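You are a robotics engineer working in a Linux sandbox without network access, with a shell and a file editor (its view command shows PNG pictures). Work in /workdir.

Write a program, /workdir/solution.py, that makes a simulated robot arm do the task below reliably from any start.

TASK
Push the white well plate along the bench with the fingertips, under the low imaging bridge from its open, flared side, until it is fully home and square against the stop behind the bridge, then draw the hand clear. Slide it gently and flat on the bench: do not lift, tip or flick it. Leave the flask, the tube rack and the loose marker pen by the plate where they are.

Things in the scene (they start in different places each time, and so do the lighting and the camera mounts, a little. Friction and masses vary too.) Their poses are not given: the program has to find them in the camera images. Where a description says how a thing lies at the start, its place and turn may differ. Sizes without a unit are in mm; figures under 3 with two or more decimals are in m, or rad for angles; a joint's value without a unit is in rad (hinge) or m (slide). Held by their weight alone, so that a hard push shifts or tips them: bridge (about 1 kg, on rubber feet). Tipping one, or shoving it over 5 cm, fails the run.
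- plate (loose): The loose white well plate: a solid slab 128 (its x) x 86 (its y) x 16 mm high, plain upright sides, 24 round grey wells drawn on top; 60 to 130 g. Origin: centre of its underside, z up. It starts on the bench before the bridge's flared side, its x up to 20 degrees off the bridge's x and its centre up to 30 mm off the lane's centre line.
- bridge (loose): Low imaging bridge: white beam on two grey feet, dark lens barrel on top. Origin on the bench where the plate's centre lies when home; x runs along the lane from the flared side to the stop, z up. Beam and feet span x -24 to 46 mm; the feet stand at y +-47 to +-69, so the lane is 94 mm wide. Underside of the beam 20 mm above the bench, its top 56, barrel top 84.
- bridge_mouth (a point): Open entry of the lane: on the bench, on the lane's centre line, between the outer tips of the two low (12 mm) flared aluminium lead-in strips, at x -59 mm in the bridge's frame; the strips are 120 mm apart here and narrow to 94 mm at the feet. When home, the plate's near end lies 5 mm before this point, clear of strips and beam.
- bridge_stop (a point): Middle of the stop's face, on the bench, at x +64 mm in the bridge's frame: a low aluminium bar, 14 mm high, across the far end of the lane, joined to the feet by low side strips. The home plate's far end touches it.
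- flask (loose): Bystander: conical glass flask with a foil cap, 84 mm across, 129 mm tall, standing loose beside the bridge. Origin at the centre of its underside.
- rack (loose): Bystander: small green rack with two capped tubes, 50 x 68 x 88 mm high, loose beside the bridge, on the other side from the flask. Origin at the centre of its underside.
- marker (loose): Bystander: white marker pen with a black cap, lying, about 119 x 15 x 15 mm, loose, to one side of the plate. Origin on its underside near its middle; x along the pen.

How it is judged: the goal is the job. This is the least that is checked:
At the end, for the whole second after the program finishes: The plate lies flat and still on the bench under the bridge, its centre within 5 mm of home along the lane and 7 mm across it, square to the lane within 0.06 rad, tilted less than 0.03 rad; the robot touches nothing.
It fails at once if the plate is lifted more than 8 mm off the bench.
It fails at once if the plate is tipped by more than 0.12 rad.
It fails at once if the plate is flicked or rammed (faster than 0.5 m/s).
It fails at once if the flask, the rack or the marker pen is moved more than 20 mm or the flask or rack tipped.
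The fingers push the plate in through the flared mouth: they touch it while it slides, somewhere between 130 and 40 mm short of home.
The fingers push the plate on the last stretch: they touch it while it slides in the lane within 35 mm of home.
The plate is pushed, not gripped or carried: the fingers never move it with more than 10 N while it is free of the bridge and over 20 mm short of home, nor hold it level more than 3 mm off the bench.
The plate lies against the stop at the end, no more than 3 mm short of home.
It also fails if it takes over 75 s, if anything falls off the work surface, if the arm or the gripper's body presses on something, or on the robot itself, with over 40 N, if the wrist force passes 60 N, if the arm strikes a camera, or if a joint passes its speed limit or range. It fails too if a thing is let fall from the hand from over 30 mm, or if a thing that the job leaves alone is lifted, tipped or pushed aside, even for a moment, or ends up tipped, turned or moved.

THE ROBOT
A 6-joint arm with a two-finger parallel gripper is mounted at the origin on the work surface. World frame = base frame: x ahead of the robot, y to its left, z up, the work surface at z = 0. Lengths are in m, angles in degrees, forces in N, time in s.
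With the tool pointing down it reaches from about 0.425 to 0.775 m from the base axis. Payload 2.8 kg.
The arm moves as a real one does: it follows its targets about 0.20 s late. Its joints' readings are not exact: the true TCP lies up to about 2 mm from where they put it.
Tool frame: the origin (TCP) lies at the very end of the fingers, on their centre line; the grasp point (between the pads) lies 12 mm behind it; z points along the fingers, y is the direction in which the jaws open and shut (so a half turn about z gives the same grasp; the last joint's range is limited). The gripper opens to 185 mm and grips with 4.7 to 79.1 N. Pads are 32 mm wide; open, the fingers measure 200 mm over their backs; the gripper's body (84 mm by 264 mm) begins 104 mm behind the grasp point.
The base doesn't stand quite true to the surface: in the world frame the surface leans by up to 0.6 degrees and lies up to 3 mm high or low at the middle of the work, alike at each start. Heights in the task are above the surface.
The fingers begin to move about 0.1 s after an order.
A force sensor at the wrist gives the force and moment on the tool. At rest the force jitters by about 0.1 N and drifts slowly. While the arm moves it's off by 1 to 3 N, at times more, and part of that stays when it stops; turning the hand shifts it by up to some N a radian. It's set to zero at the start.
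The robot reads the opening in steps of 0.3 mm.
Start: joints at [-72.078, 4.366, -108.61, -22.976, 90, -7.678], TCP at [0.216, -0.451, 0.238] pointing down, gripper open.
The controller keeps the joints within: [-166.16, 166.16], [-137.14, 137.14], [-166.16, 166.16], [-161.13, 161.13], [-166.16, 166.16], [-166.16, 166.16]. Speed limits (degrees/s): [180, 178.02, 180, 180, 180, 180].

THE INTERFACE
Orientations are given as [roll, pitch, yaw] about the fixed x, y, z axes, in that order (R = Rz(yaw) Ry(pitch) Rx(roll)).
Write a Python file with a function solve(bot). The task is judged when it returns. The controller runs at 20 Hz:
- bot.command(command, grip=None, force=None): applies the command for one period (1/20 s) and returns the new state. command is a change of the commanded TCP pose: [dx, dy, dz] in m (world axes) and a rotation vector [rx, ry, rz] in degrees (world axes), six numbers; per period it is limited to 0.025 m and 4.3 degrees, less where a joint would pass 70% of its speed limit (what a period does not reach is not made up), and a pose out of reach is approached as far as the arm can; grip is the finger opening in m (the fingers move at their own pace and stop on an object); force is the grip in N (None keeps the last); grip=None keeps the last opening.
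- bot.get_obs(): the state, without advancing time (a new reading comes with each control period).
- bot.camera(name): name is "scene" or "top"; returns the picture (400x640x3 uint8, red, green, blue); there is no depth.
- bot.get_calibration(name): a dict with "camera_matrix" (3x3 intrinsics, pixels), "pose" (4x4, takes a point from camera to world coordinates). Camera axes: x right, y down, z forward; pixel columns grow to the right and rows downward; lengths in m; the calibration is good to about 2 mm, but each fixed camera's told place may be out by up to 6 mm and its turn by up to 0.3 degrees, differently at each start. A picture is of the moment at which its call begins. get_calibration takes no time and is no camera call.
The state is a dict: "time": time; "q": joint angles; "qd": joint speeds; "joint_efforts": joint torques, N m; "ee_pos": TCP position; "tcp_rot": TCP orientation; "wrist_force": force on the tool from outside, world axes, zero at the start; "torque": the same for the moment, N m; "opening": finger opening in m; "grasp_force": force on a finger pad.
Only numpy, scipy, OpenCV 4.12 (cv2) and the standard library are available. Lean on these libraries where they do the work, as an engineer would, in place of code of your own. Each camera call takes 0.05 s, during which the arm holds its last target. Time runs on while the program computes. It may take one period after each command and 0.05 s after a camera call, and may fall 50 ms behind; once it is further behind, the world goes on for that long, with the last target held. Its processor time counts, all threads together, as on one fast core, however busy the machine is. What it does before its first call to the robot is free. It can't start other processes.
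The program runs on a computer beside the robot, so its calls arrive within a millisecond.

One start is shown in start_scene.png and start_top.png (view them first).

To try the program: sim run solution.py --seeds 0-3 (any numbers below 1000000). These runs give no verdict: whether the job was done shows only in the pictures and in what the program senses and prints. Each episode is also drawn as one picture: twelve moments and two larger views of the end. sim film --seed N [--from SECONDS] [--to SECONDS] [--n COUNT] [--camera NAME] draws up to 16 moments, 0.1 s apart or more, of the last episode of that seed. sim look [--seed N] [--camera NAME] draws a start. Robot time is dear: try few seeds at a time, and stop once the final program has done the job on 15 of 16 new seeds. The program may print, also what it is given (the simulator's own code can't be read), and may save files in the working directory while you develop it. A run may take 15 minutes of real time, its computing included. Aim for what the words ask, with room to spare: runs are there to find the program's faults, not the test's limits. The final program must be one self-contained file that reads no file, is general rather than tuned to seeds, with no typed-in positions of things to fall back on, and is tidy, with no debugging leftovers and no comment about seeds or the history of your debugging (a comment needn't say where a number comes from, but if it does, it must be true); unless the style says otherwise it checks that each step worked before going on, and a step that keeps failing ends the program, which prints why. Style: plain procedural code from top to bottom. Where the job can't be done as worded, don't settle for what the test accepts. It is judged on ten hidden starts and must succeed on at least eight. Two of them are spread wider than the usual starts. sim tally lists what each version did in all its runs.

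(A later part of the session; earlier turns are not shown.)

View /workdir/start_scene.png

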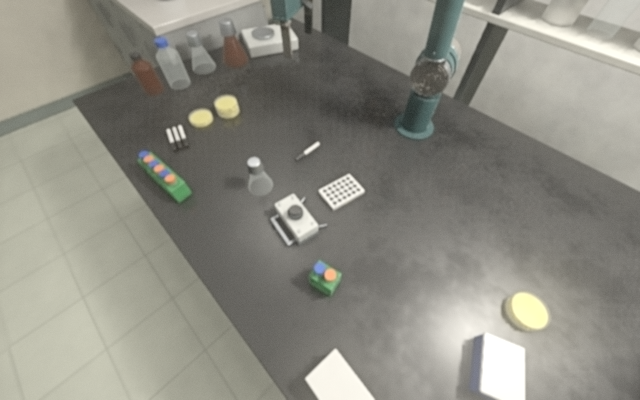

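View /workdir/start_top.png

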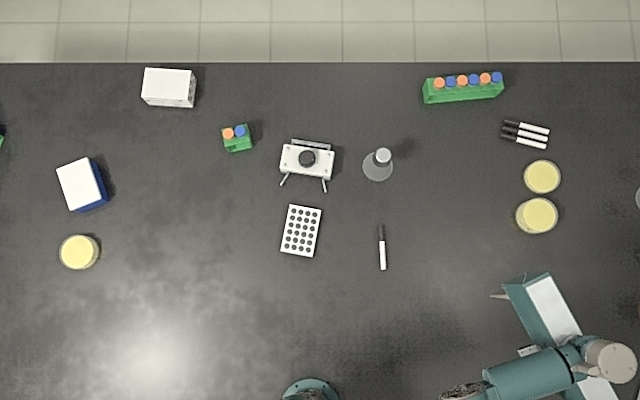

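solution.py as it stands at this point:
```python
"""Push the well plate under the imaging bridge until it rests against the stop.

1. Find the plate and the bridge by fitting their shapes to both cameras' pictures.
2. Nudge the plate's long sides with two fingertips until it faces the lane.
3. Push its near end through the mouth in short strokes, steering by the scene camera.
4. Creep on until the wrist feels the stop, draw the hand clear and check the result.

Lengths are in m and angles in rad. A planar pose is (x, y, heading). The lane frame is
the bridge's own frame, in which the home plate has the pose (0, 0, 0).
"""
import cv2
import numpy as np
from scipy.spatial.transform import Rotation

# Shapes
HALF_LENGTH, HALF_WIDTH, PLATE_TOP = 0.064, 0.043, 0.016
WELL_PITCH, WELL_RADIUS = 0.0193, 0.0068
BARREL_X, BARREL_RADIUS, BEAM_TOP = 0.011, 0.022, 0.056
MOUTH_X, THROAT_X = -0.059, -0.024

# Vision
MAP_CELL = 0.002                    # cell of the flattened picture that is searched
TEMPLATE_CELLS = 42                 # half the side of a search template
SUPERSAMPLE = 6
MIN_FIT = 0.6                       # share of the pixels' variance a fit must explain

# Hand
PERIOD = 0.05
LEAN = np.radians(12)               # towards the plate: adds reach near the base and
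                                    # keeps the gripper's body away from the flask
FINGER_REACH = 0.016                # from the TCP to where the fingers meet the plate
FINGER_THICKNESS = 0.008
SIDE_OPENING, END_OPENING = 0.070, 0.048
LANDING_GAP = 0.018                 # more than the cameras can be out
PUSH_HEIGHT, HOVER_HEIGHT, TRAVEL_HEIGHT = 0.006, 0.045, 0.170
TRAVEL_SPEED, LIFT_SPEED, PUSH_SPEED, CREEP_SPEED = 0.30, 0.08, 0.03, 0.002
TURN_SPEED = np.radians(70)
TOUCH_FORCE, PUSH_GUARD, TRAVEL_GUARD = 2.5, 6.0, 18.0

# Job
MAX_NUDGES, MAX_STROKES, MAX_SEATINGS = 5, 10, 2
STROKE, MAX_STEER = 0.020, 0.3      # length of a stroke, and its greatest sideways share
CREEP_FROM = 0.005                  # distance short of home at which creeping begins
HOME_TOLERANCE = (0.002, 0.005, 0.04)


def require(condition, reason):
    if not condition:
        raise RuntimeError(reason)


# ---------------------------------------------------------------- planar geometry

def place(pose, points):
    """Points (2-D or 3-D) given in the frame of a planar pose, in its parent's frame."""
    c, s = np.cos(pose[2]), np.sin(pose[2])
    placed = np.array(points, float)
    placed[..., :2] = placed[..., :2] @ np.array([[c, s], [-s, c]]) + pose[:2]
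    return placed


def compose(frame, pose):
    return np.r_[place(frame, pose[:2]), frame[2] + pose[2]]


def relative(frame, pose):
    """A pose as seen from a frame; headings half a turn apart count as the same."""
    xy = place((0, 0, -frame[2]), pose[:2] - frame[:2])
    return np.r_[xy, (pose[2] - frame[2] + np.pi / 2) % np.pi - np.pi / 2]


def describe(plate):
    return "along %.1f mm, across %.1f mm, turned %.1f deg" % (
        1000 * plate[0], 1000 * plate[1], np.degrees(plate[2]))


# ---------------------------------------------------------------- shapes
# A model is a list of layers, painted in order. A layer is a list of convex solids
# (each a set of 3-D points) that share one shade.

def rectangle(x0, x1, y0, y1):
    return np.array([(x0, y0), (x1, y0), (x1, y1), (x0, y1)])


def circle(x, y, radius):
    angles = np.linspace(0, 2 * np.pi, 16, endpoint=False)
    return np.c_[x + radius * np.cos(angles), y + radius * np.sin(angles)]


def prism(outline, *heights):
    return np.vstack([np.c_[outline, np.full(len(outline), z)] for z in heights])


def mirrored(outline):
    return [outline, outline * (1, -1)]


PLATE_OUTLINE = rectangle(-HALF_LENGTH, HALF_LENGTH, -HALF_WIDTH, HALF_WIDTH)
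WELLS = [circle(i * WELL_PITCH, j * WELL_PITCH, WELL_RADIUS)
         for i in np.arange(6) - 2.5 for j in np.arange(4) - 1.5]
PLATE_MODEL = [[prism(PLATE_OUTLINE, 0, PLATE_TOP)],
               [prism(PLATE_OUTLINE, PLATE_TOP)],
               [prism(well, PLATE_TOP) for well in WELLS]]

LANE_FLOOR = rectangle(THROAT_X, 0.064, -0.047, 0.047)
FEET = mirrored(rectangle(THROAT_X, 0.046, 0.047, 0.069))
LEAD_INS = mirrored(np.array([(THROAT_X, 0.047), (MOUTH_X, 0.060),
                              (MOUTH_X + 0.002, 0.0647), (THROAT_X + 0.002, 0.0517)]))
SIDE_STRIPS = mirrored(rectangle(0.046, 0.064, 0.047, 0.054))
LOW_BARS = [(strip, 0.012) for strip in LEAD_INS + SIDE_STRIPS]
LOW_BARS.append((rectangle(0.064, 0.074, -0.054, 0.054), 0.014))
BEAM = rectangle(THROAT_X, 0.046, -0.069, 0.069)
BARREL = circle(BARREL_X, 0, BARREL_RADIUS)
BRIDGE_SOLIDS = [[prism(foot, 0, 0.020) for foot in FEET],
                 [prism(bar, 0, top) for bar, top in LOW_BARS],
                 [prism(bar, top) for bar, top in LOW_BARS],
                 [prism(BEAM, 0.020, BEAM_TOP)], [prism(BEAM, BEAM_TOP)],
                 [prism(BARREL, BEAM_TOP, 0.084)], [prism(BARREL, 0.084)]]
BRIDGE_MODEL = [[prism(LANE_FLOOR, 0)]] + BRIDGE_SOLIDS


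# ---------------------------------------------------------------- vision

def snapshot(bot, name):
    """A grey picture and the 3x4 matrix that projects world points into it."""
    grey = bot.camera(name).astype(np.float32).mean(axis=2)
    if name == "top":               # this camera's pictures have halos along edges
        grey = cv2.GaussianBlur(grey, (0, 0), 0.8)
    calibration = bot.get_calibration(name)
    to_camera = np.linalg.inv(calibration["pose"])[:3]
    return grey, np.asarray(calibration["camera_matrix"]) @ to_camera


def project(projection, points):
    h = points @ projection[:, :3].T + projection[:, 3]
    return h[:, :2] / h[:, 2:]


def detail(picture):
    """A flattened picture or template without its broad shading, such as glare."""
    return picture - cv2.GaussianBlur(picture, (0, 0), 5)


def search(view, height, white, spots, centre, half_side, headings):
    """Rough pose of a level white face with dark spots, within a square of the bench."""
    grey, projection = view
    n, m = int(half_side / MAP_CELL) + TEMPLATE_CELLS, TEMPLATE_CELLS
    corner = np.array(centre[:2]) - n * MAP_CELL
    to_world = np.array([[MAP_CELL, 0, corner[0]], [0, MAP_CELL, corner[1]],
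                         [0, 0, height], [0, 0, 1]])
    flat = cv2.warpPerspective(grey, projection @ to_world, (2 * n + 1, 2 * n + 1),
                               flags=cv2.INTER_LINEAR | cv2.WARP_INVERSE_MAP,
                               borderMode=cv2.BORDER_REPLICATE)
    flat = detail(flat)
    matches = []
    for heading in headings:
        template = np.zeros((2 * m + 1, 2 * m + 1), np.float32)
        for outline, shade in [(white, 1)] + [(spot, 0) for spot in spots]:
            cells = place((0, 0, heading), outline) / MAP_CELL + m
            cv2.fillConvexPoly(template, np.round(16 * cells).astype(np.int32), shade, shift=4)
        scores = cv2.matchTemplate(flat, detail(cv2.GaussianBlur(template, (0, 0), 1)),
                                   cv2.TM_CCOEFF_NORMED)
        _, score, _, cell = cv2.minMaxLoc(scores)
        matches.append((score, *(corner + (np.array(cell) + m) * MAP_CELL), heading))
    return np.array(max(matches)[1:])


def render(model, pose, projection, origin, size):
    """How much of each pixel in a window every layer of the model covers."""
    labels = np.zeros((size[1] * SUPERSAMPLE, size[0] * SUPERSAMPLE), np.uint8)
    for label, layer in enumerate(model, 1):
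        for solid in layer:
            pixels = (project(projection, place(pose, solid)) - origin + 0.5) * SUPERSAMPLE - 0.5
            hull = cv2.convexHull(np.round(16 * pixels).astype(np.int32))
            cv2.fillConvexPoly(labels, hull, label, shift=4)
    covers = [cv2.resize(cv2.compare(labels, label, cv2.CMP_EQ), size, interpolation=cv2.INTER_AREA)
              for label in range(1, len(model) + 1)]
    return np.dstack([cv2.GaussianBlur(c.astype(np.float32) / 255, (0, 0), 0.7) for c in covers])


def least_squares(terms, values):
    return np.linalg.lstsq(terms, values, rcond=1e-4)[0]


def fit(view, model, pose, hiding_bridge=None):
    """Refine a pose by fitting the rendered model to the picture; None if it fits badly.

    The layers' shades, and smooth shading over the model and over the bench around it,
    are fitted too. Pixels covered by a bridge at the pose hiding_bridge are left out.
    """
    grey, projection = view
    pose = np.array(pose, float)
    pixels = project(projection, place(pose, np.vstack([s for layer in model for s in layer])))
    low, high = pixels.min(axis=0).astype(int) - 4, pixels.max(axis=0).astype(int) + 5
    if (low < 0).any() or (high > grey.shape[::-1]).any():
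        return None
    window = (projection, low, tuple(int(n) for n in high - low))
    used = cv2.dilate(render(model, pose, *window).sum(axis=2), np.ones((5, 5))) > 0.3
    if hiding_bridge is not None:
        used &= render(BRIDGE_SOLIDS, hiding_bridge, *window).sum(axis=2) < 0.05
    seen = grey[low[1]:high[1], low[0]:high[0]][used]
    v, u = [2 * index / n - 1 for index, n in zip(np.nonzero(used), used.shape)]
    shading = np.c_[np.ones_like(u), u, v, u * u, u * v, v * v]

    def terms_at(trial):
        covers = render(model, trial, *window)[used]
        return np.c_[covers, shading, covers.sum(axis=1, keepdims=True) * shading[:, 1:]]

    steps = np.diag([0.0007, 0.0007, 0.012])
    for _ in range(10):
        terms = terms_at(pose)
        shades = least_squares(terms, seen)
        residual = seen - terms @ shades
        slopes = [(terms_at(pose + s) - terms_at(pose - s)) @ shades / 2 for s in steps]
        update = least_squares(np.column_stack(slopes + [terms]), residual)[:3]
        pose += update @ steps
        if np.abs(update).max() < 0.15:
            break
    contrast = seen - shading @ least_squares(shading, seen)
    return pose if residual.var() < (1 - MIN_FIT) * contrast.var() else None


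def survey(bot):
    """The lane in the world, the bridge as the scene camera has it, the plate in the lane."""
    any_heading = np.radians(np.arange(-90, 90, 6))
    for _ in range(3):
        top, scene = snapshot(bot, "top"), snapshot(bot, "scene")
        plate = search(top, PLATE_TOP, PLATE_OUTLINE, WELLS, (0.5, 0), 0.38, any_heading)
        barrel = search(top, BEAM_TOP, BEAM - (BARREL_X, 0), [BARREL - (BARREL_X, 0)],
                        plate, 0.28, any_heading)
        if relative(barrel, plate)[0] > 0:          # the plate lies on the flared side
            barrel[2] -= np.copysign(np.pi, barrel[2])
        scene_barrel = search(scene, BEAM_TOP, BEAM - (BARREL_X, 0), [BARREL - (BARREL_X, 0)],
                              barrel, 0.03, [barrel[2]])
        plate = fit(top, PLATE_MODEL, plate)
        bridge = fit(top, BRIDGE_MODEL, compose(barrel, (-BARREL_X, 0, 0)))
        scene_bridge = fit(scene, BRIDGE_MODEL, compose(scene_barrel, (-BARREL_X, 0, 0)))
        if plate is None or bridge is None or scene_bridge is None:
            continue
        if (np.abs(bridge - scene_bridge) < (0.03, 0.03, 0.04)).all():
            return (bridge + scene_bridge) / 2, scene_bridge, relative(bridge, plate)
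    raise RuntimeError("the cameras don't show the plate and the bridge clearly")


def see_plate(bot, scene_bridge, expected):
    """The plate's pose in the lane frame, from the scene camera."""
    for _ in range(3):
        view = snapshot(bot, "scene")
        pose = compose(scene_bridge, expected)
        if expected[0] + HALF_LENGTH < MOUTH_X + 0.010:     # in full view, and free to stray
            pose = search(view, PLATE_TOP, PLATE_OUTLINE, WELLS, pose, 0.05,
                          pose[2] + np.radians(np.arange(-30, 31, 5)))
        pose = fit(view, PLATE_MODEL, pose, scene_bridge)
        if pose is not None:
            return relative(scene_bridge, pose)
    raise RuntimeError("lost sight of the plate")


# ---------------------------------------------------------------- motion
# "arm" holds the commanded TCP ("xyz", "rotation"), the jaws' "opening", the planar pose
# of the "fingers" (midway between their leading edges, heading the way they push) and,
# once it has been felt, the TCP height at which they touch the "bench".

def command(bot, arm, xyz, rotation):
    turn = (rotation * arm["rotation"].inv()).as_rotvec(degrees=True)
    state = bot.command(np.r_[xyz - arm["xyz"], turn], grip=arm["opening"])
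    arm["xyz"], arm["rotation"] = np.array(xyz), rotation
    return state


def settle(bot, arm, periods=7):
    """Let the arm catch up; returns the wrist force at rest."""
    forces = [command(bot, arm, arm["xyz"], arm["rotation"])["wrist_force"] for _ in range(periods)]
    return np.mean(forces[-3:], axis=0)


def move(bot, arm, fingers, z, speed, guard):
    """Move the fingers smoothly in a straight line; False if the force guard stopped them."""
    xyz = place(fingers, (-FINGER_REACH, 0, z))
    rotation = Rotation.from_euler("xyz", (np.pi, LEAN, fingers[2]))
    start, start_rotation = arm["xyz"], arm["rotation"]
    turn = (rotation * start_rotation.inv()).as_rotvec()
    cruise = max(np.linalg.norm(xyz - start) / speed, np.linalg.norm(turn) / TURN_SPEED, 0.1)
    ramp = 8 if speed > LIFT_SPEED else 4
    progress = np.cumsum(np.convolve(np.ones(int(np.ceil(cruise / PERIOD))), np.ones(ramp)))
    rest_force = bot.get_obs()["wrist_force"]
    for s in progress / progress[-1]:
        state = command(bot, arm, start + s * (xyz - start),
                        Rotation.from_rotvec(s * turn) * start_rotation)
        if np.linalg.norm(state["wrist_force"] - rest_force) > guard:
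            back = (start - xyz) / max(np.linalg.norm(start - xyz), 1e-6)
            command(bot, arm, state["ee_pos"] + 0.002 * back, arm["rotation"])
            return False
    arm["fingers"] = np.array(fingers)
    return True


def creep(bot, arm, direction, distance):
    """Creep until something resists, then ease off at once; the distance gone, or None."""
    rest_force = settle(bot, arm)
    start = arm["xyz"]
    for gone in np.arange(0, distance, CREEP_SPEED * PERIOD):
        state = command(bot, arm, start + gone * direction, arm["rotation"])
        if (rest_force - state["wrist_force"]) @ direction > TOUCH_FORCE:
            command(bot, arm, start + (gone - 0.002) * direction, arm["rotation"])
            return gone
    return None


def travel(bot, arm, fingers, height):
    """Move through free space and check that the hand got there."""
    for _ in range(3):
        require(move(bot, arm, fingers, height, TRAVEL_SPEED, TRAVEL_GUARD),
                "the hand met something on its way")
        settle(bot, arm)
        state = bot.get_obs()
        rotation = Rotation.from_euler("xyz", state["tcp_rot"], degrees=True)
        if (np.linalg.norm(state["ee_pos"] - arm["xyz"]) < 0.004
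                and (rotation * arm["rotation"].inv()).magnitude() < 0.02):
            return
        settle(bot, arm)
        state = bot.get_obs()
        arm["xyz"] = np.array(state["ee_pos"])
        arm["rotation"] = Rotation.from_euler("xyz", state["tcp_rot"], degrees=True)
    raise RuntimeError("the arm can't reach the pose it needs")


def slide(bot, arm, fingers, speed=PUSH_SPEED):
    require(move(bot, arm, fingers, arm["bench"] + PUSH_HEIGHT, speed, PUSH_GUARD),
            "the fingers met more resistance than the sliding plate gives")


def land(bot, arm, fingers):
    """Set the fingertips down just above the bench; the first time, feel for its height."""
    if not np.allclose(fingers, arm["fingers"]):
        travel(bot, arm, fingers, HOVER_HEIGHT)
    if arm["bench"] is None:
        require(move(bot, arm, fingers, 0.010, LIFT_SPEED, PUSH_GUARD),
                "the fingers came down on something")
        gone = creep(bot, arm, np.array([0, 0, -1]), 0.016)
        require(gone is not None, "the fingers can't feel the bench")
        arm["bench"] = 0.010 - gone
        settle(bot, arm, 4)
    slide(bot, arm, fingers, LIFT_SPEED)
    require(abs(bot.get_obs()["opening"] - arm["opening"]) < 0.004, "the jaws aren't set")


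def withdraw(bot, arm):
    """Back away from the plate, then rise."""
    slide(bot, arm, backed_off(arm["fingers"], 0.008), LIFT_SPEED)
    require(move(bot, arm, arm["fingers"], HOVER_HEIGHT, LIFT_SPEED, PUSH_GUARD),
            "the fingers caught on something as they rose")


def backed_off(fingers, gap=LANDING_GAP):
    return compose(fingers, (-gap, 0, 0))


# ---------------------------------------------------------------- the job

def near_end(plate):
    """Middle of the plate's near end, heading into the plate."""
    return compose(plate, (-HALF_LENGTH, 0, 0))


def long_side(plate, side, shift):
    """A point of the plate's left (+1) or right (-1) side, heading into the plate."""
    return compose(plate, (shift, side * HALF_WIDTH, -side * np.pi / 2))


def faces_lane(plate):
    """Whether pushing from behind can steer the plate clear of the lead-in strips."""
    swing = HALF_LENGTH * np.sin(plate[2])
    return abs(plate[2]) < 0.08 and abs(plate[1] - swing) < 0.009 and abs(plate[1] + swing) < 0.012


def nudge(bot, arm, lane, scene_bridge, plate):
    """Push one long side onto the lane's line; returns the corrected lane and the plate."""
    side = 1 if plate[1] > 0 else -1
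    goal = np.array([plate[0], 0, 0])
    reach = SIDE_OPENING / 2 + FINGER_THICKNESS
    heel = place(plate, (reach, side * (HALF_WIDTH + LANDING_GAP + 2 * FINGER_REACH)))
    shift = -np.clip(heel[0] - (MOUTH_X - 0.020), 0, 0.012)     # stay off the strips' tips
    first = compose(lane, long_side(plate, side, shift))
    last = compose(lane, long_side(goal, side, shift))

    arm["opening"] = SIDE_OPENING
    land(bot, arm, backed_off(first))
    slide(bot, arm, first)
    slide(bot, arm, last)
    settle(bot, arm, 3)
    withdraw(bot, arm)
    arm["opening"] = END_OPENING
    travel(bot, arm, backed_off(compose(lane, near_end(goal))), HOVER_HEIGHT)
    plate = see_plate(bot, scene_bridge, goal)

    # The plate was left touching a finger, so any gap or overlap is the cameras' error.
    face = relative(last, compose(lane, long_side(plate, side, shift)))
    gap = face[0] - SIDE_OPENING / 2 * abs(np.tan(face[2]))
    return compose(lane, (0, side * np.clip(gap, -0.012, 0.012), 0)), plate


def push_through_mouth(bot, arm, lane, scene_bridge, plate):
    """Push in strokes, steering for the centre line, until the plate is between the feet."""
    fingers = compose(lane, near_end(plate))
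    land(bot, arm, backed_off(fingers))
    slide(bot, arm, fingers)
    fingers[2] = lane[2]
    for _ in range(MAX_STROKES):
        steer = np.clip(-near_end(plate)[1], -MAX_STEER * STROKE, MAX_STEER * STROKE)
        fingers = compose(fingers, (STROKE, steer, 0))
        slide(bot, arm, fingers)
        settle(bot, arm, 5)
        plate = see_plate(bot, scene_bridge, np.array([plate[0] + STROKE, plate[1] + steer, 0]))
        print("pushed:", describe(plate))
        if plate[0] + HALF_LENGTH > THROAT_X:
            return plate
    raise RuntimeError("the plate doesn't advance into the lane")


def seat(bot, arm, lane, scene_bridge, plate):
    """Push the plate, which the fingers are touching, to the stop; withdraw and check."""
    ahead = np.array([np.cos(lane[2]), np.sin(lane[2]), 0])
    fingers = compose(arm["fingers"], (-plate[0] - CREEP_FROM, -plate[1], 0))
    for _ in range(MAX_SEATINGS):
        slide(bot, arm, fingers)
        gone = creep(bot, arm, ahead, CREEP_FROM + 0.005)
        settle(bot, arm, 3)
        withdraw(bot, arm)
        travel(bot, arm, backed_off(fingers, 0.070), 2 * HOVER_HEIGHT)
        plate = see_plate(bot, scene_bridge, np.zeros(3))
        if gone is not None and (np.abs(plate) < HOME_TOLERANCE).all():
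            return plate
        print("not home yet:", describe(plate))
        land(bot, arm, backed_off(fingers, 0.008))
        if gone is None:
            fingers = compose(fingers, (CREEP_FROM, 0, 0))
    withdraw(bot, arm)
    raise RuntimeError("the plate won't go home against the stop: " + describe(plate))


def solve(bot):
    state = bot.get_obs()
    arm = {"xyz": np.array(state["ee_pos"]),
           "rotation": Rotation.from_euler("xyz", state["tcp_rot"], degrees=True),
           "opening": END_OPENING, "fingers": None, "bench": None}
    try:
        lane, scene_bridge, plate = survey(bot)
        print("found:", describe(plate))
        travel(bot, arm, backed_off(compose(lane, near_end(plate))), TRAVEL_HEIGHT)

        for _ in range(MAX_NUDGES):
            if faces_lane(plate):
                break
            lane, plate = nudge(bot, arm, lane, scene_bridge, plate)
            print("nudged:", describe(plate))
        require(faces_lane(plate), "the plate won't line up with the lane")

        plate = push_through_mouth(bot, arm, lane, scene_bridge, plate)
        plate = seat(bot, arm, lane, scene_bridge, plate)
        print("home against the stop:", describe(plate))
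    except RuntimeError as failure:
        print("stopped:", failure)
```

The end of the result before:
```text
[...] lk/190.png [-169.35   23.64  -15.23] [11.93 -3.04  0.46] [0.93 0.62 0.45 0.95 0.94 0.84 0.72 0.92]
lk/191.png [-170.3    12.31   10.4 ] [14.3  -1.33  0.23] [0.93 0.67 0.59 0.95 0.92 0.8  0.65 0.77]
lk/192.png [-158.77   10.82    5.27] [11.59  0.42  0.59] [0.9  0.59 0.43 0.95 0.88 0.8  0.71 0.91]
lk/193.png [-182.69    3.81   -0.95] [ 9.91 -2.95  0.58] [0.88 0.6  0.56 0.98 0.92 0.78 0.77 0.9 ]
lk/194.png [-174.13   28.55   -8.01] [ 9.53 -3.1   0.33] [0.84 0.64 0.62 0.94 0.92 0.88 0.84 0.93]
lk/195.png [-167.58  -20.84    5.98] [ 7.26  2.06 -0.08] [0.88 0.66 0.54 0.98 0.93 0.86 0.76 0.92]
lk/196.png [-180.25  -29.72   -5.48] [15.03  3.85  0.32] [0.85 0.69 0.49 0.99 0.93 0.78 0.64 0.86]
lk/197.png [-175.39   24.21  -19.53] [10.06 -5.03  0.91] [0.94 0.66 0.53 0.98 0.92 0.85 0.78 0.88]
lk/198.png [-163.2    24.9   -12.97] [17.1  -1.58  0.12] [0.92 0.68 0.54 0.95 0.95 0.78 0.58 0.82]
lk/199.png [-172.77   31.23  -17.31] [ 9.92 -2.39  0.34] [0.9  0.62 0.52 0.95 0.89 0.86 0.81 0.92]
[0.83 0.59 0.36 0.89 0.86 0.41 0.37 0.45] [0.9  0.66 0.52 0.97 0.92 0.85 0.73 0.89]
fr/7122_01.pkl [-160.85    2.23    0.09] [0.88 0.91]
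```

```bash
cd /workdir; python3 - <<'E'
s=open('solution.py').read()
def rep(a,b):
    global s
    assert s.count(a)==1,a
    s=s.replace(a,b)
a=s.index("        scene_barrel = search"); b=s.index('    raise RuntimeError("the cameras don')
s=s[:a]+'''        plate = fit(top, PLATE_MODEL, plate)
        bridge = fit(top, BRIDGE_MODEL, compose(barrel, (-BARREL_X, 0, 0)))
        if plate is None or bridge is None:
            continue
        scene_plate = fit(scene, PLATE_MODEL,
                          search(scene, PLATE_TOP, PLATE_OUTLINE, WELLS, plate, 0.04, [plate[2]]))
        if scene_plate is None:
            continue

        # The cameras are out by different amounts, so the scene camera gets a bridge pose
        # of its own: carried over by way of the plate, and refined unless glare spoils that.
        scene_bridge = bridge + scene_plate - plate
        refined = fit(scene, BRIDGE_MODEL, scene_bridge)
        if refined is not None and (np.abs(refined - scene_bridge) < (0.004, 0.004, 0.02)).all():
            scene_bridge = refined
        return (bridge + scene_bridge) / 2, scene_bridge, relative(bridge, plate)
'''+s[b:]
rep('''        travel(bot, arm, backed_off(compose(lane, near_end(plate))), TRAVEL_HEIGHT)
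''','''        swing_round(bot, arm, backed_off(compose(lane, near_end(plate))))
''')
rep('''def slide(bot,''','''def swing_round(bot, arm, fingers):
    """Bring the hand high above a pose, by a way that stays wide of the arm's own base."""
    bearing = (np.arctan2(arm["xyz"][1], arm["xyz"][0]) + np.arctan2(fingers[1], fingers[0])) / 2
    halfway = compose((0, 0, bearing), (np.hypot(*arm["xyz"][:2]), 0, 0))
    travel(bot, arm, halfway, arm["xyz"][2])
    travel(bot, arm, fingers, TRAVEL_HEIGHT)


def slide(bot,''')
rep("MIN_FIT = 0.6 ","MIN_FIT = 0.5 ")
open('solution.py','w').write(s)
E
sed -i "s/    return _see(bot,sb,e)/    return _see(bot,sb,e)/" mk.sh; rm fr/*; sh mk.sh; sim run dev.py --seeds 101,119,129,122,107,139 | grep -v drawn
```

```text
seed 101: ran (36.7 s, 0.45 s of it while the program computed)
  peaks (forces smoothed over 0.04 s; joint_speed as a share of its limit): {'wrist_N': 4.92, 'joint_speed': 0.41}
  printed:
    lane [628.  46.   3.] top-scene [-1.4 -2.3  0.6] 0.425
    found: along -175.2 mm, across 26.2 mm, turned -5.6 deg
       lane shift 1.3 t=15.7
    nudged: along -175.5 mm, across -1.3 mm, turned 0.0 deg
    pushed: along -152.7 mm, across 0.2 mm, turned 0.7 deg
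    pushed: along -132.5 mm, across 1.1 mm, turned 0.7 deg
    pushed: along -112.6 mm, across 1.0 mm, turned 1.1 deg
    pushed: along -92.8 mm, across 1.5 mm, turned 1.0 deg
    pushed: along -72.7 mm, across 1.5 mm, turned 1.3 deg
    home against the stop: along 1.9 mm, across 1.3 mm, turned 0.5 deg
    creep 6.7 [0.  0.1 0.1 0.4 1.3 2.  3.  4.1 4.5 4.5 4.5 2.9 1.2]
    creep 6.2 [0.  0.  0.2 0.6 1.  1.5 2.3 3.  3.1 3.1 3.2 3.2 1. ]
    T 31.9 q3min -145 |q6| 95 bench 0.0033
    TOP bridge moved along 0.5 mm, across 0.4 mm, turned -0.1 deg | plate along 0.9 mm, across 1.1 mm, turned 0.2 deg
seed 119: ran (37.09 s, 0.39 s of it while the program computed)
  peaks (forces smoothed over 0.04 s; joint_speed as a share of its limit): {'wrist_N': 4.78, 'joint_speed': 0.4}
  printed:
    lane [571. 181. -12.] top-scene [ 5.5 12.4  0.4] 0.4083
    found: along -162.4 mm, across -27.8 mm, turned -19.5 deg
       lane shift -2.2 t=16.7
    nudged: along -161.6 mm, across 2.2 mm, turned 0.1 deg
    pushed: along -143.7 mm, across 0.1 mm, turned 0.2 deg
    pushed: along -123.6 mm, across 0.2 mm, turned -0.1 deg
    pushed: along -103.6 mm, across -0.0 mm, turned 0.2 deg
    pushed: along -83.4 mm, across 0.4 mm, turned 0.4 deg
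    home against the stop: along 1.0 mm, across 0.6 mm, turned 0.3 deg
    creep 7.0 [0.  0.1 0.  0.  0.6 1.6 2.9 4.1 4.4 4.5 4.  2.6 0.8]
    creep 5.9 [ 0.  -0.   0.2  0.6  1.   1.4  2.4  2.8  2.9  2.9  2.8  2.9  2.8]
    T 31.9 q3min -143 |q6| 59 bench 0.003
    TOP bridge moved along -0.1 mm, across 0.1 mm, turned -0.2 deg | plate along 0.1 mm, across 0.4 mm, turned -0.2 deg
seed 129: stopped at 21.93 s: the program stopped with an error, or used up its computing time (21.93 s, 0.63 s of it while the program computed)
  peaks (forces smoothed over 0.04 s; joint_speed as a share of its limit): {'wrist_N': 4.73, 'joint_speed': 0.41}
  printed:
    Traceback (most recent call last):
      File "/workdir/dev.py", line 505, in solve
        print('TOP bridge moved',describe(relative(G['b'],b)),'| plate',describe(relative(G['b'],p)))
                                                                                 ~~~~~~~~^^^^^^^^^^
      File "/workdir/dev.py", line 68, in relative
        xy = place((0, 0, -frame[2]), pose[:2] - frame[:2])
                                      ~~~~^^^^
    TypeError: 'NoneType' object is not subscriptable
    lane [607.   6.  14.] top-scene [-3.3  7.5  0.6] 0.4583
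    found: along -161.6 mm, across 18.2 mm, turned -5.9 deg
       lane shift 0.8 t=15.1
    nudged: along -159.0 mm, across -1.6 mm, turned -1.2 deg
    stopped: lost sight of the plate
    creep 6.5 [0.  0.1 0.  0.4 1.  2.  2.9 4.1 4.3 4.4 4.  2.7 0.9]
    T 18.4 q3min -145 |q6| 74 bench 0.0034999999999999996
seed 122: ran (42.04 s, 0.34 s of it while the program computed)
  peaks (forces smoothed over 0.04 s; joint_speed as a share of its limit): {'wrist_N': 5.48, 'joint_speed': 0.41}
  printed:
    lane [624.  -5. -10.] top-scene [-7.  -5.4 -0.1] 0.3917
    found: along -159.7 mm, across 0.1 mm, turned -17.1 deg
       lane shift 3.3 t=15.3
    nudged: along -164.2 mm, across -7.3 mm, turned -7.1 deg
       lane shift -4.8 t=22.2
    nudged: along -163.8 mm, across 5.2 mm, turned -0.7 deg
    pushed: along -146.3 mm, across -0.1 mm, turned -0.2 deg
    pushed: along -126.4 mm, across -0.5 mm, turned -0.2 deg
    pushed: along -106.5 mm, across -0.1 mm, turned -0.2 deg
    pushed: along -86.5 mm, across -0.2 mm, turned -0.1 deg
    home against the stop: along -0.2 mm, across -0.2 mm, turned -0.3 deg
    creep 6.4 [0.  0.1 0.  0.5 1.3 2.1 3.1 4.1 4.4 4.6 4.5 3.2 1.9]
    creep 5.7 [ 0.  -0.2  0.4  0.8  1.2  1.8  2.5  3.2  3.3  3.4  3.3  3.4  1.3]
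    T 37.4 q3min -142 |q6| 114 bench 0.0036
    TOP bridge moved along 0.1 mm, across 0.0 mm, turned -0.0 deg | plate along 0.1 mm, across 0.3 mm, turned 0.0 deg
seed 107: ran (14.92 s, 0.42 s of it while the program computed)
  peaks (forces smoothed over 0.04 s; joint_speed as a share of its limit): {'wrist_N': 6.82, 'joint_speed': 0.42}
  printed:
    lane [609.  44.   8.] top-scene [-4.3 -6.9  0.2] 0.3833
    found: along -168.9 mm, across -25.0 mm, turned 19.4 deg
    stopped: the fingers met more resistance than the sliding plate gives
    creep 5.9 [ 0.  -0.  -0.2  0.5  1.3  2.3  3.8  5.3  5.8  5.7  5.6  5.7  3.8]
    T 9.9 q3min -139 |q6| 129 bench 0.0041
    TOP bridge moved along -0.3 mm, across -0.0 mm, turned -0.0 deg | plate along 0.4 mm, across -5.8 mm, turned -0.7 deg
seed 139: ran (33.57 s, 0.37 s of it while the program computed)
  peaks (forces smoothed over 0.04 s; joint_speed as a share of its limit): {'wrist_N': 5.79, 'joint_speed': 0.41}
  printed:
    lane [600. 102. -15.] top-scene [ 5.1 -3.5  0.5] 0.3917
    found: along -156.3 mm, across -24.2 mm, turned -11.0 deg
       lane shift 0.9 t=16.0
    nudged: along -158.3 mm, across -0.8 mm, turned 0.1 deg
    pushed: along -137.0 mm, across -0.3 mm, turned -0.1 deg
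    pushed: along -117.0 mm, across 0.4 mm, turned 0.2 deg
    pushed: along -96.7 mm, across 0.4 mm, turned 0.4 deg
    pushed: along -76.7 mm, across 0.5 mm, turned 0.4 deg
    stopped: the fingers met more resistance than the sliding plate gives
    creep 6.6 [ 0.   0.2 -0.1  0.   0.5  1.5  2.5  3.7  4.2  4.1  4.   2.5  1. ]
    creep 4.0 [0.  0.2 0.9 1.4 1.9 2.6 3.2 4.  4.1 4.2 4.2 4.  3.7]
    T 28.4 q3min -141 |q6| 67 bench 0.0034000000000000002
    TOP bridge moved along 0.1 mm, across 0.3 mm, turned -0.2 deg | plate along 0.3 mm, across 0.6 mm, turned -0.2 deg
6 run
```

```bash
cd /workdir; cat > t6.py <<'E'
from t5 import *
T=[]
for f in sorted(glob.glob('fr/*')):
    im,c,sb,e=pickle.load(open(f,'rb'));S.Q.clear()
    class B:
        camera=lambda s,n:im
        get_calibration=lambda s,n:c
    r=S.see_plate(B(),sb,e);print(f,e*U,r*U,np.array(S.Q))
    u=S.project(c['camera_matrix']@np.linalg.inv(c['pose'])[:3],np.array([[*S.compose(sb,e)[:2],0]]))[0].astype(int)
    T.append(cv2.resize(im[u[1]-40:u[1]+40,u[0]-40:u[0]+40,::-1],(280,280),interpolation=cv2.INTER_CUBIC))
T+=[T[0]*0]*(-len(T)%7)
cv2.imwrite('v.png',np.vstack([np.hstack(T[i:i+7]) for i in range(0,len(T),7)][:7]))
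E
python3 t6.py; python3 - <<'E'
import numpy as np,glob
np.set_printoptions(precision=2,suppress=True,linewidth=200)
for f in glob.glob('d/log*'):
    L=np.load(f)
    if abs(L[-1,0]-28.4)<.06 or abs(L[-1,0]-9.9)<.06:
        print(f);L[:,1:7]*=1e3;print(L[-(90 if L[-1,0]>20 else 16):,:10][::1])
E
```

View /workdir/v.png

```text
fr/15898_01.pkl [-175.18    0.      0.  ] [-175.55   -1.2    -0.04] [0.85 0.84]
fr/15898_02.pkl [-155.5    0.     0. ] [-152.63    0.27    0.71] [0.75 0.75]
fr/15898_03.pkl [-132.66    0.79    0.  ] [-132.66    1.01    0.65] [0.71 0.76]
fr/15898_04.pkl [-112.51    0.79    0.  ] [-112.7     0.97    1.08] [0.73]
fr/15898_05.pkl [-92.61   1.27   0.  ] [-92.88   1.5    1.07] [0.7]
fr/15898_06.pkl [-72.77   1.15   0.  ] [-72.81   1.59   1.47] [0.59]
fr/15898_07.pkl [0. 0. 0.] [1.83 1.14 0.58] [0.92]
fr/15899_01.pkl [-162.45    0.      0.  ] [-161.62    2.2     0.11] [0.87 0.89]
fr/15899_02.pkl [-141.64    0.1     0.  ] [-143.82    0.19    0.21] [0.84 0.88]
fr/15899_03.pkl [-123.75    0.24    0.  ] [-123.72    0.15   -0.1 ] [0.72 0.87]
fr/15899_04.pkl [-103.58   -0.06    0.  ] [-103.61    0.03    0.21] [0.83]
fr/15899_05.pkl [-83.55   0.23   0.  ] [-83.51   0.39   0.36] [0.79]
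fr/15899_06.pkl [0. 0. 0.] [0.99 0.65 0.28] [0.91]
fr/15900_01.pkl [-159.74    0.      0.  ] [-164.26   -7.35   -7.12] [0.79 0.96]
fr/15900_02.pkl [-164.2    0.     0. ] [-163.76    5.25   -0.66] [0.84 0.96]
fr/15900_03.pkl [-143.76   -0.75    0.  ] [-146.34   -0.13   -0.21] [0.83 0.96]
fr/15900_04.pkl [-126.27   -0.23    0.  ] [-126.47   -0.47   -0.18] [0.79 0.96]
fr/15900_05.pkl [-106.37   -0.21    0.  ] [-106.58   -0.14   -0.15] [0.96]
fr/15900_06.pkl [-86.51  -0.23   0.  ] [-86.64  -0.27  -0.18] [0.95]
fr/15900_07.pkl [0. 0. 0.] [-0.18 -0.13 -0.24] [0.97]
fr/15901_01.pkl [-161.59    0.      0.  ] [-158.83   -1.43   -1.29] [0.51 0.58]
fr/15901_02.pkl [-138.96   -1.37    0.  ] [-137.82   -4.95    3.03] [0.4  0.47]
fr/18508_01.pkl [-156.32    0.      0.  ] [-158.35   -0.83    0.2 ] [0.84 0.94]
fr/18508_02.pkl [-138.35    0.17    0.  ] [-137.08   -0.2    -0.13] [0.81 0.94]
fr/18508_03.pkl [-116.99   -0.16    0.  ] [-117.08    0.43    0.24] [0.79 0.9 ]
fr/18508_04.pkl [-97.01   0.28   0.  ] [-96.82   0.4    0.29] [0.89]
fr/18508_05.pkl [-76.72   0.4    0.  ] [-76.75   0.53   0.51] [0.89]
d/log_17523.npy
[[  9.18 481.16 -73.19   4.7  481.06 -73.55   5.71  -2.45   3.15  -0.27]
 [  9.23 481.16 -73.19   4.6  481.07 -73.53   5.63  -2.49   3.28  -0.27]
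 [  9.28 481.16 -73.19   4.5  481.05 -73.56   5.51  -2.44   3.09  -0.46]
 [  9.33 481.16 -73.19   4.4  481.08 -73.57   5.45  -2.5    3.22   0.21]
 [  9.38 481.16 -73.19   4.3  481.08 -73.58   5.37  -3.06   3.4    0.99]
 [  9.43 481.16 -73.19   4.2  481.11 -73.57   5.32  -3.67   3.39   2.04]
 [  9.48 481.16 -73.19   4.1  481.16 -73.59   5.29  -4.51   3.68   3.56]
 [  9.53 481.16 -73.19   6.1  481.17 -73.57   5.24  -5.67   4.1    5.04]
 [  9.58 481.16 -73.19   6.1  481.16 -73.58   5.22  -5.91   4.07   5.5 ]
 [  9.63 481.16 -73.19   6.1  481.18 -73.57   5.24  -5.89   3.88   5.44]
 [  9.68 481.16 -73.19   6.1  481.17 -73.58   5.23  -5.97   3.98   5.32]
 [  9.73 481.16 -73.19   6.1  481.16 -73.57   5.22  -5.9    3.86   5.4 ]
 [  9.78 481.16 -73.19   6.6  481.17 -73.58   5.27  -5.91   3.77   3.5 ]
 [  9.83 481.16 -73.19   7.6  481.17 -73.57   5.35  -3.43   3.36   1.01]
 [  9.88 481.16 -73.19   8.6  480.98 -73.56   5.48  -2.35   3.07  -0.53]
 [  9.93 480.98 -73.56   3.48 480.83 -73.5    5.89  -2.78   3.13  -0.85]]
d/log_18508.npy
[[ 23.94 473.48 135.91   9.4  468.22 136.9   10.19  -1.23  -1.21   1.06]
 [ 23.99 474.92 135.52   9.4  469.62 136.52  10.17  -1.72  -1.09   0.91]
 [ 24.04 476.36 135.14   9.4  471.05 136.14  10.16  -1.85  -0.85   0.96]
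 [ 24.09 477.8  134.75   9.4  472.52 135.75  10.17  -1.81  -0.79   0.79]
 [ 24.14 479.24 134.36   9.4  473.98 135.36  10.19  -1.5   -0.76   0.73]
 [ 24.19 480.69 133.97   9.4  475.39 134.96  10.16  -1.67  -0.71   0.74]
 [ 24.24 482.13 133.58   9.4  476.85 134.59  10.18  -1.23  -1.01   0.73]
 [ 24.29 483.57 133.19   9.4  478.28 134.19  10.17  -1.56  -0.83   0.81]
 [ 24.34 485.01 132.81   9.4  479.72 133.81  10.17  -1.45  -1.14   0.73]
 [ 24.39 486.45 132.42   9.4  481.17 133.43  10.19  -1.62  -1.05   0.94]
 [ 24.44 487.9  132.03   9.4  482.61 133.03  10.19  -1.65  -0.98   0.75]
 [ 24.49 489.34 131.64   9.4  484.04 132.62  10.16  -1.56  -1.     0.84]
 [ 24.54 490.78 131.25   9.4  485.47 132.25  10.18  -1.48  -0.67   0.73]
 [ 24.59 492.22 130.86   9.4  486.95 131.87  10.18  -1.42  -1.07   0.74]
 [ 24.64 493.66 130.47   9.4  488.38 131.46  10.18  -1.43  -1.05   1.18]
 [ 24.69 495.1  130.09   9.4  489.81 131.06  10.17  -1.79  -0.91   0.68]
 [ 24.74 496.55 129.7    9.4  491.25 130.73  10.18  -1.08  -0.81   1.05]
 [ 24.79 497.99 129.31   9.4  492.71 130.31  10.17  -1.37  -0.86   0.96]
 [ 24.84 499.43 128.92   9.4  494.16 129.93  10.18  -1.24  -0.77   0.52]
 [ 24.89 500.87 128.53   9.4  495.58 129.55  10.18  -1.76  -0.9    0.52]
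 [ 24.94 502.31 128.14   9.4  497.01 129.16  10.17  -1.57  -1.     0.8 ]
 [ 24.99 503.75 127.76   9.4  498.46 128.75  10.17  -1.33  -1.35   0.46]
 [ 25.04 505.2  127.37   9.4  499.89 128.36  10.16  -1.32  -0.88   0.67]
 [ 25.09 506.64 126.98   9.4  501.34 128.    10.16  -1.2   -0.78   0.78]
 [ 25.14 508.08 126.59   9.4  502.78 127.6   10.17  -1.44  -0.79   1.12]
 [ 25.19 509.52 126.2    9.4  504.24 127.21  10.17  -1.49  -0.73   0.79]
 [ 25.24 510.96 125.81   9.4  505.66 126.82  10.18  -1.33  -1.08   0.93]
 [ 25.29 512.4  125.43   9.4  507.11 126.43  10.18  -1.36  -1.31   1.16]
 [ 25.34 513.85 125.04   9.4  508.55 126.03  10.17  -1.48  -1.26   0.97]
 [ 25.39 514.93 124.75   9.4  509.99 125.64  10.15  -1.67  -1.18   0.9 ]
 [ 25.44 515.65 124.55   9.4  511.44 125.26  10.18  -1.45  -0.86   0.9 ]
 [ 25.49 516.01 124.45   9.4  512.77 124.9   10.18  -1.65  -1.     0.62]
 [ 25.54 516.01 124.45   9.4  513.93 124.58  10.2   -1.04  -1.17   0.75]
 [ 25.59 516.01 124.45   9.4  514.81 124.37  10.19  -1.21  -0.88   0.79]
 [ 25.64 516.01 124.45   9.4  515.38 124.2   10.18  -1.23  -1.03   0.74]
 [ 25.69 516.01 124.45   9.4  515.67 124.11  10.17  -1.37  -0.85   0.87]
 [ 25.74 516.01 124.45   9.4  515.82 124.09  10.15  -1.37  -0.95   0.83]
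 [ 25.79 516.01 124.45   9.4  515.9  124.06  10.17  -1.34  -0.95   0.85]
 [ 25.84 516.01 124.45   9.4  515.96 124.04  10.17  -1.43  -0.93   0.82]
 [ 25.89 516.01 124.45   9.4  516.03 124.    10.18  -1.41  -0.98   0.7 ]
 [ 25.94 516.11 124.43   9.4  516.05 124.01  10.19  -1.41  -0.85   0.77]
 [ 25.99 516.2  124.4    9.4  516.06 124.01  10.17  -1.46  -0.85   0.64]
 [ 26.04 516.3  124.38   9.4  516.12 124.    10.2   -1.52  -1.     0.81]
 [ 26.09 516.4  124.35   9.4  516.19 123.99  10.18  -1.34  -1.04   0.73]
 [ 26.14 516.49 124.33   9.4  516.28 123.97  10.2   -1.33  -0.92   0.78]
 [ 26.19 516.59 124.3    9.4  516.37 123.96  10.2   -1.31  -0.87   0.67]
 [ 26.24 516.69 124.28   9.4  516.45 123.92  10.18  -1.38  -0.99   0.77]
 [ 26.29 516.78 124.25   9.4  516.56 123.9   10.18  -1.38  -1.14   0.76]
 [ 26.34 516.88 124.23   9.4  516.65 123.87  10.18  -1.35  -1.07   0.56]
 [ 26.39 516.98 124.2    9.4  516.76 123.85  10.18  -1.54  -0.94   0.6 ]
 [ 26.44 517.07 124.18   9.4  516.86 123.82  10.18  -1.62  -0.86   0.68]
 [ 26.49 517.17 124.15   9.4  516.96 123.81  10.18  -1.45  -1.     0.68]
 [ 26.54 517.27 124.13   9.4  517.06 123.78  10.19  -1.45  -1.07   0.49]
 [ 26.59 517.36 124.1    9.4  517.16 123.75  10.19  -1.49  -0.92   0.66]
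 [ 26.64 517.46 124.08   9.4  517.22 123.72  10.15  -1.59  -0.98   0.63]
 [ 26.69 517.56 124.05   9.4  517.36 123.72  10.2   -1.43  -0.9    0.67]
 [ 26.74 517.65 124.03   9.4  517.44 123.69  10.19  -1.48  -0.91   0.76]
 [ 26.79 517.75 124.     9.4  517.53 123.67  10.18  -1.16  -0.91   0.65]
 [ 26.84 517.85 123.97   9.4  517.65 123.66  10.2   -1.38  -0.9    0.74]
 [ 26.89 517.94 123.95   9.4  517.74 123.52  10.19  -1.42  -0.97   0.7 ]
 [ 26.94 518.04 123.92   9.4  517.84 123.51  10.18  -1.31  -0.83   0.67]
 [ 26.99 518.14 123.9    9.4  517.92 123.47  10.18  -1.32  -0.95   0.71]
 [ 27.04 518.23 123.87   9.4  518.01 123.47  10.18  -1.33  -0.84   0.79]
 [ 27.09 518.33 123.85   9.4  518.11 123.41  10.16  -1.29  -0.79   0.62]
 [ 27.14 518.43 123.82   9.4  518.21 123.4   10.17  -1.38  -1.04   0.61]
 [ 27.19 518.52 123.8    9.4  518.32 123.38  10.17  -1.34  -0.95   0.75]
 [ 27.24 518.62 123.77   9.4  518.37 123.36  10.15  -1.2   -0.96   0.79]
 [ 27.29 518.72 123.75   9.4  518.52 123.34  10.2   -1.29  -1.01   0.76]
 [ 27.34 518.81 123.72   9.4  518.59 123.31  10.17  -1.3   -0.93   0.62]
 [ 27.39 518.91 123.7    9.4  518.69 123.3   10.17  -1.34  -0.79   0.65]
 [ 27.44 519.01 123.67   9.4  518.81 123.26  10.2   -1.3   -0.97   0.73]
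 [ 27.49 519.11 123.65   9.4  518.91 123.25  10.19  -1.37  -0.94   0.75]
 [ 27.54 519.2  123.62   9.4  518.96 123.22  10.16  -1.18  -1.16   0.73]
 [ 27.59 519.3  123.6    9.4  519.09 123.21  10.18  -1.16  -1.11   0.84]
 [ 27.64 519.4  123.57   9.4  519.2  123.18  10.2   -1.36  -0.93   0.91]
 [ 27.69 519.49 123.54   9.4  519.23 123.19  10.16  -2.01  -0.86   1.27]
 [ 27.74 519.59 123.52   9.4  519.25 123.17  10.12  -2.54  -0.91   1.55]
 [ 27.79 519.69 123.49   9.4  519.3  123.14  10.1   -3.07  -0.77   2.11]
 [ 27.84 519.78 123.47   9.4  519.36 123.16  10.11  -3.73  -0.86   2.71]
 [ 27.89 519.88 123.44   9.4  519.39 123.11  10.09  -4.35  -0.79   3.24]
 [ 27.94 517.94 123.95   9.4  519.4  123.11  10.06  -5.18  -0.85   3.9 ]
 [ 27.99 517.94 123.95   9.4  519.44 123.12  10.08  -5.38  -1.01   4.03]
 [ 28.04 517.94 123.95   9.4  519.44 123.12  10.08  -5.43  -0.89   4.04]
 [ 28.09 517.94 123.95   9.4  519.43 123.12  10.08  -5.4   -0.94   4.04]
 [ 28.14 517.14 124.16   9.4  519.44 123.12  10.08  -5.26  -0.96   4.1 ]
 [ 28.19 515.53 124.58   9.4  519.44 123.13  10.09  -4.9   -0.97   4.27]
 [ 28.24 513.11 125.21   9.4  519.12 123.07   9.86  -1.32  -0.46   0.78]
 [ 28.29 510.69 125.85   9.4  518.24 123.01   9.36  -0.71  -1.01   0.54]
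 [ 28.34 509.08 126.27   9.4  516.55 122.88   8.87  -0.5   -0.93   0.14]
 [ 28.39 518.48 122.38   8.87 514.5  122.75   8.66  -1.18  -0.92   0.42]]
```

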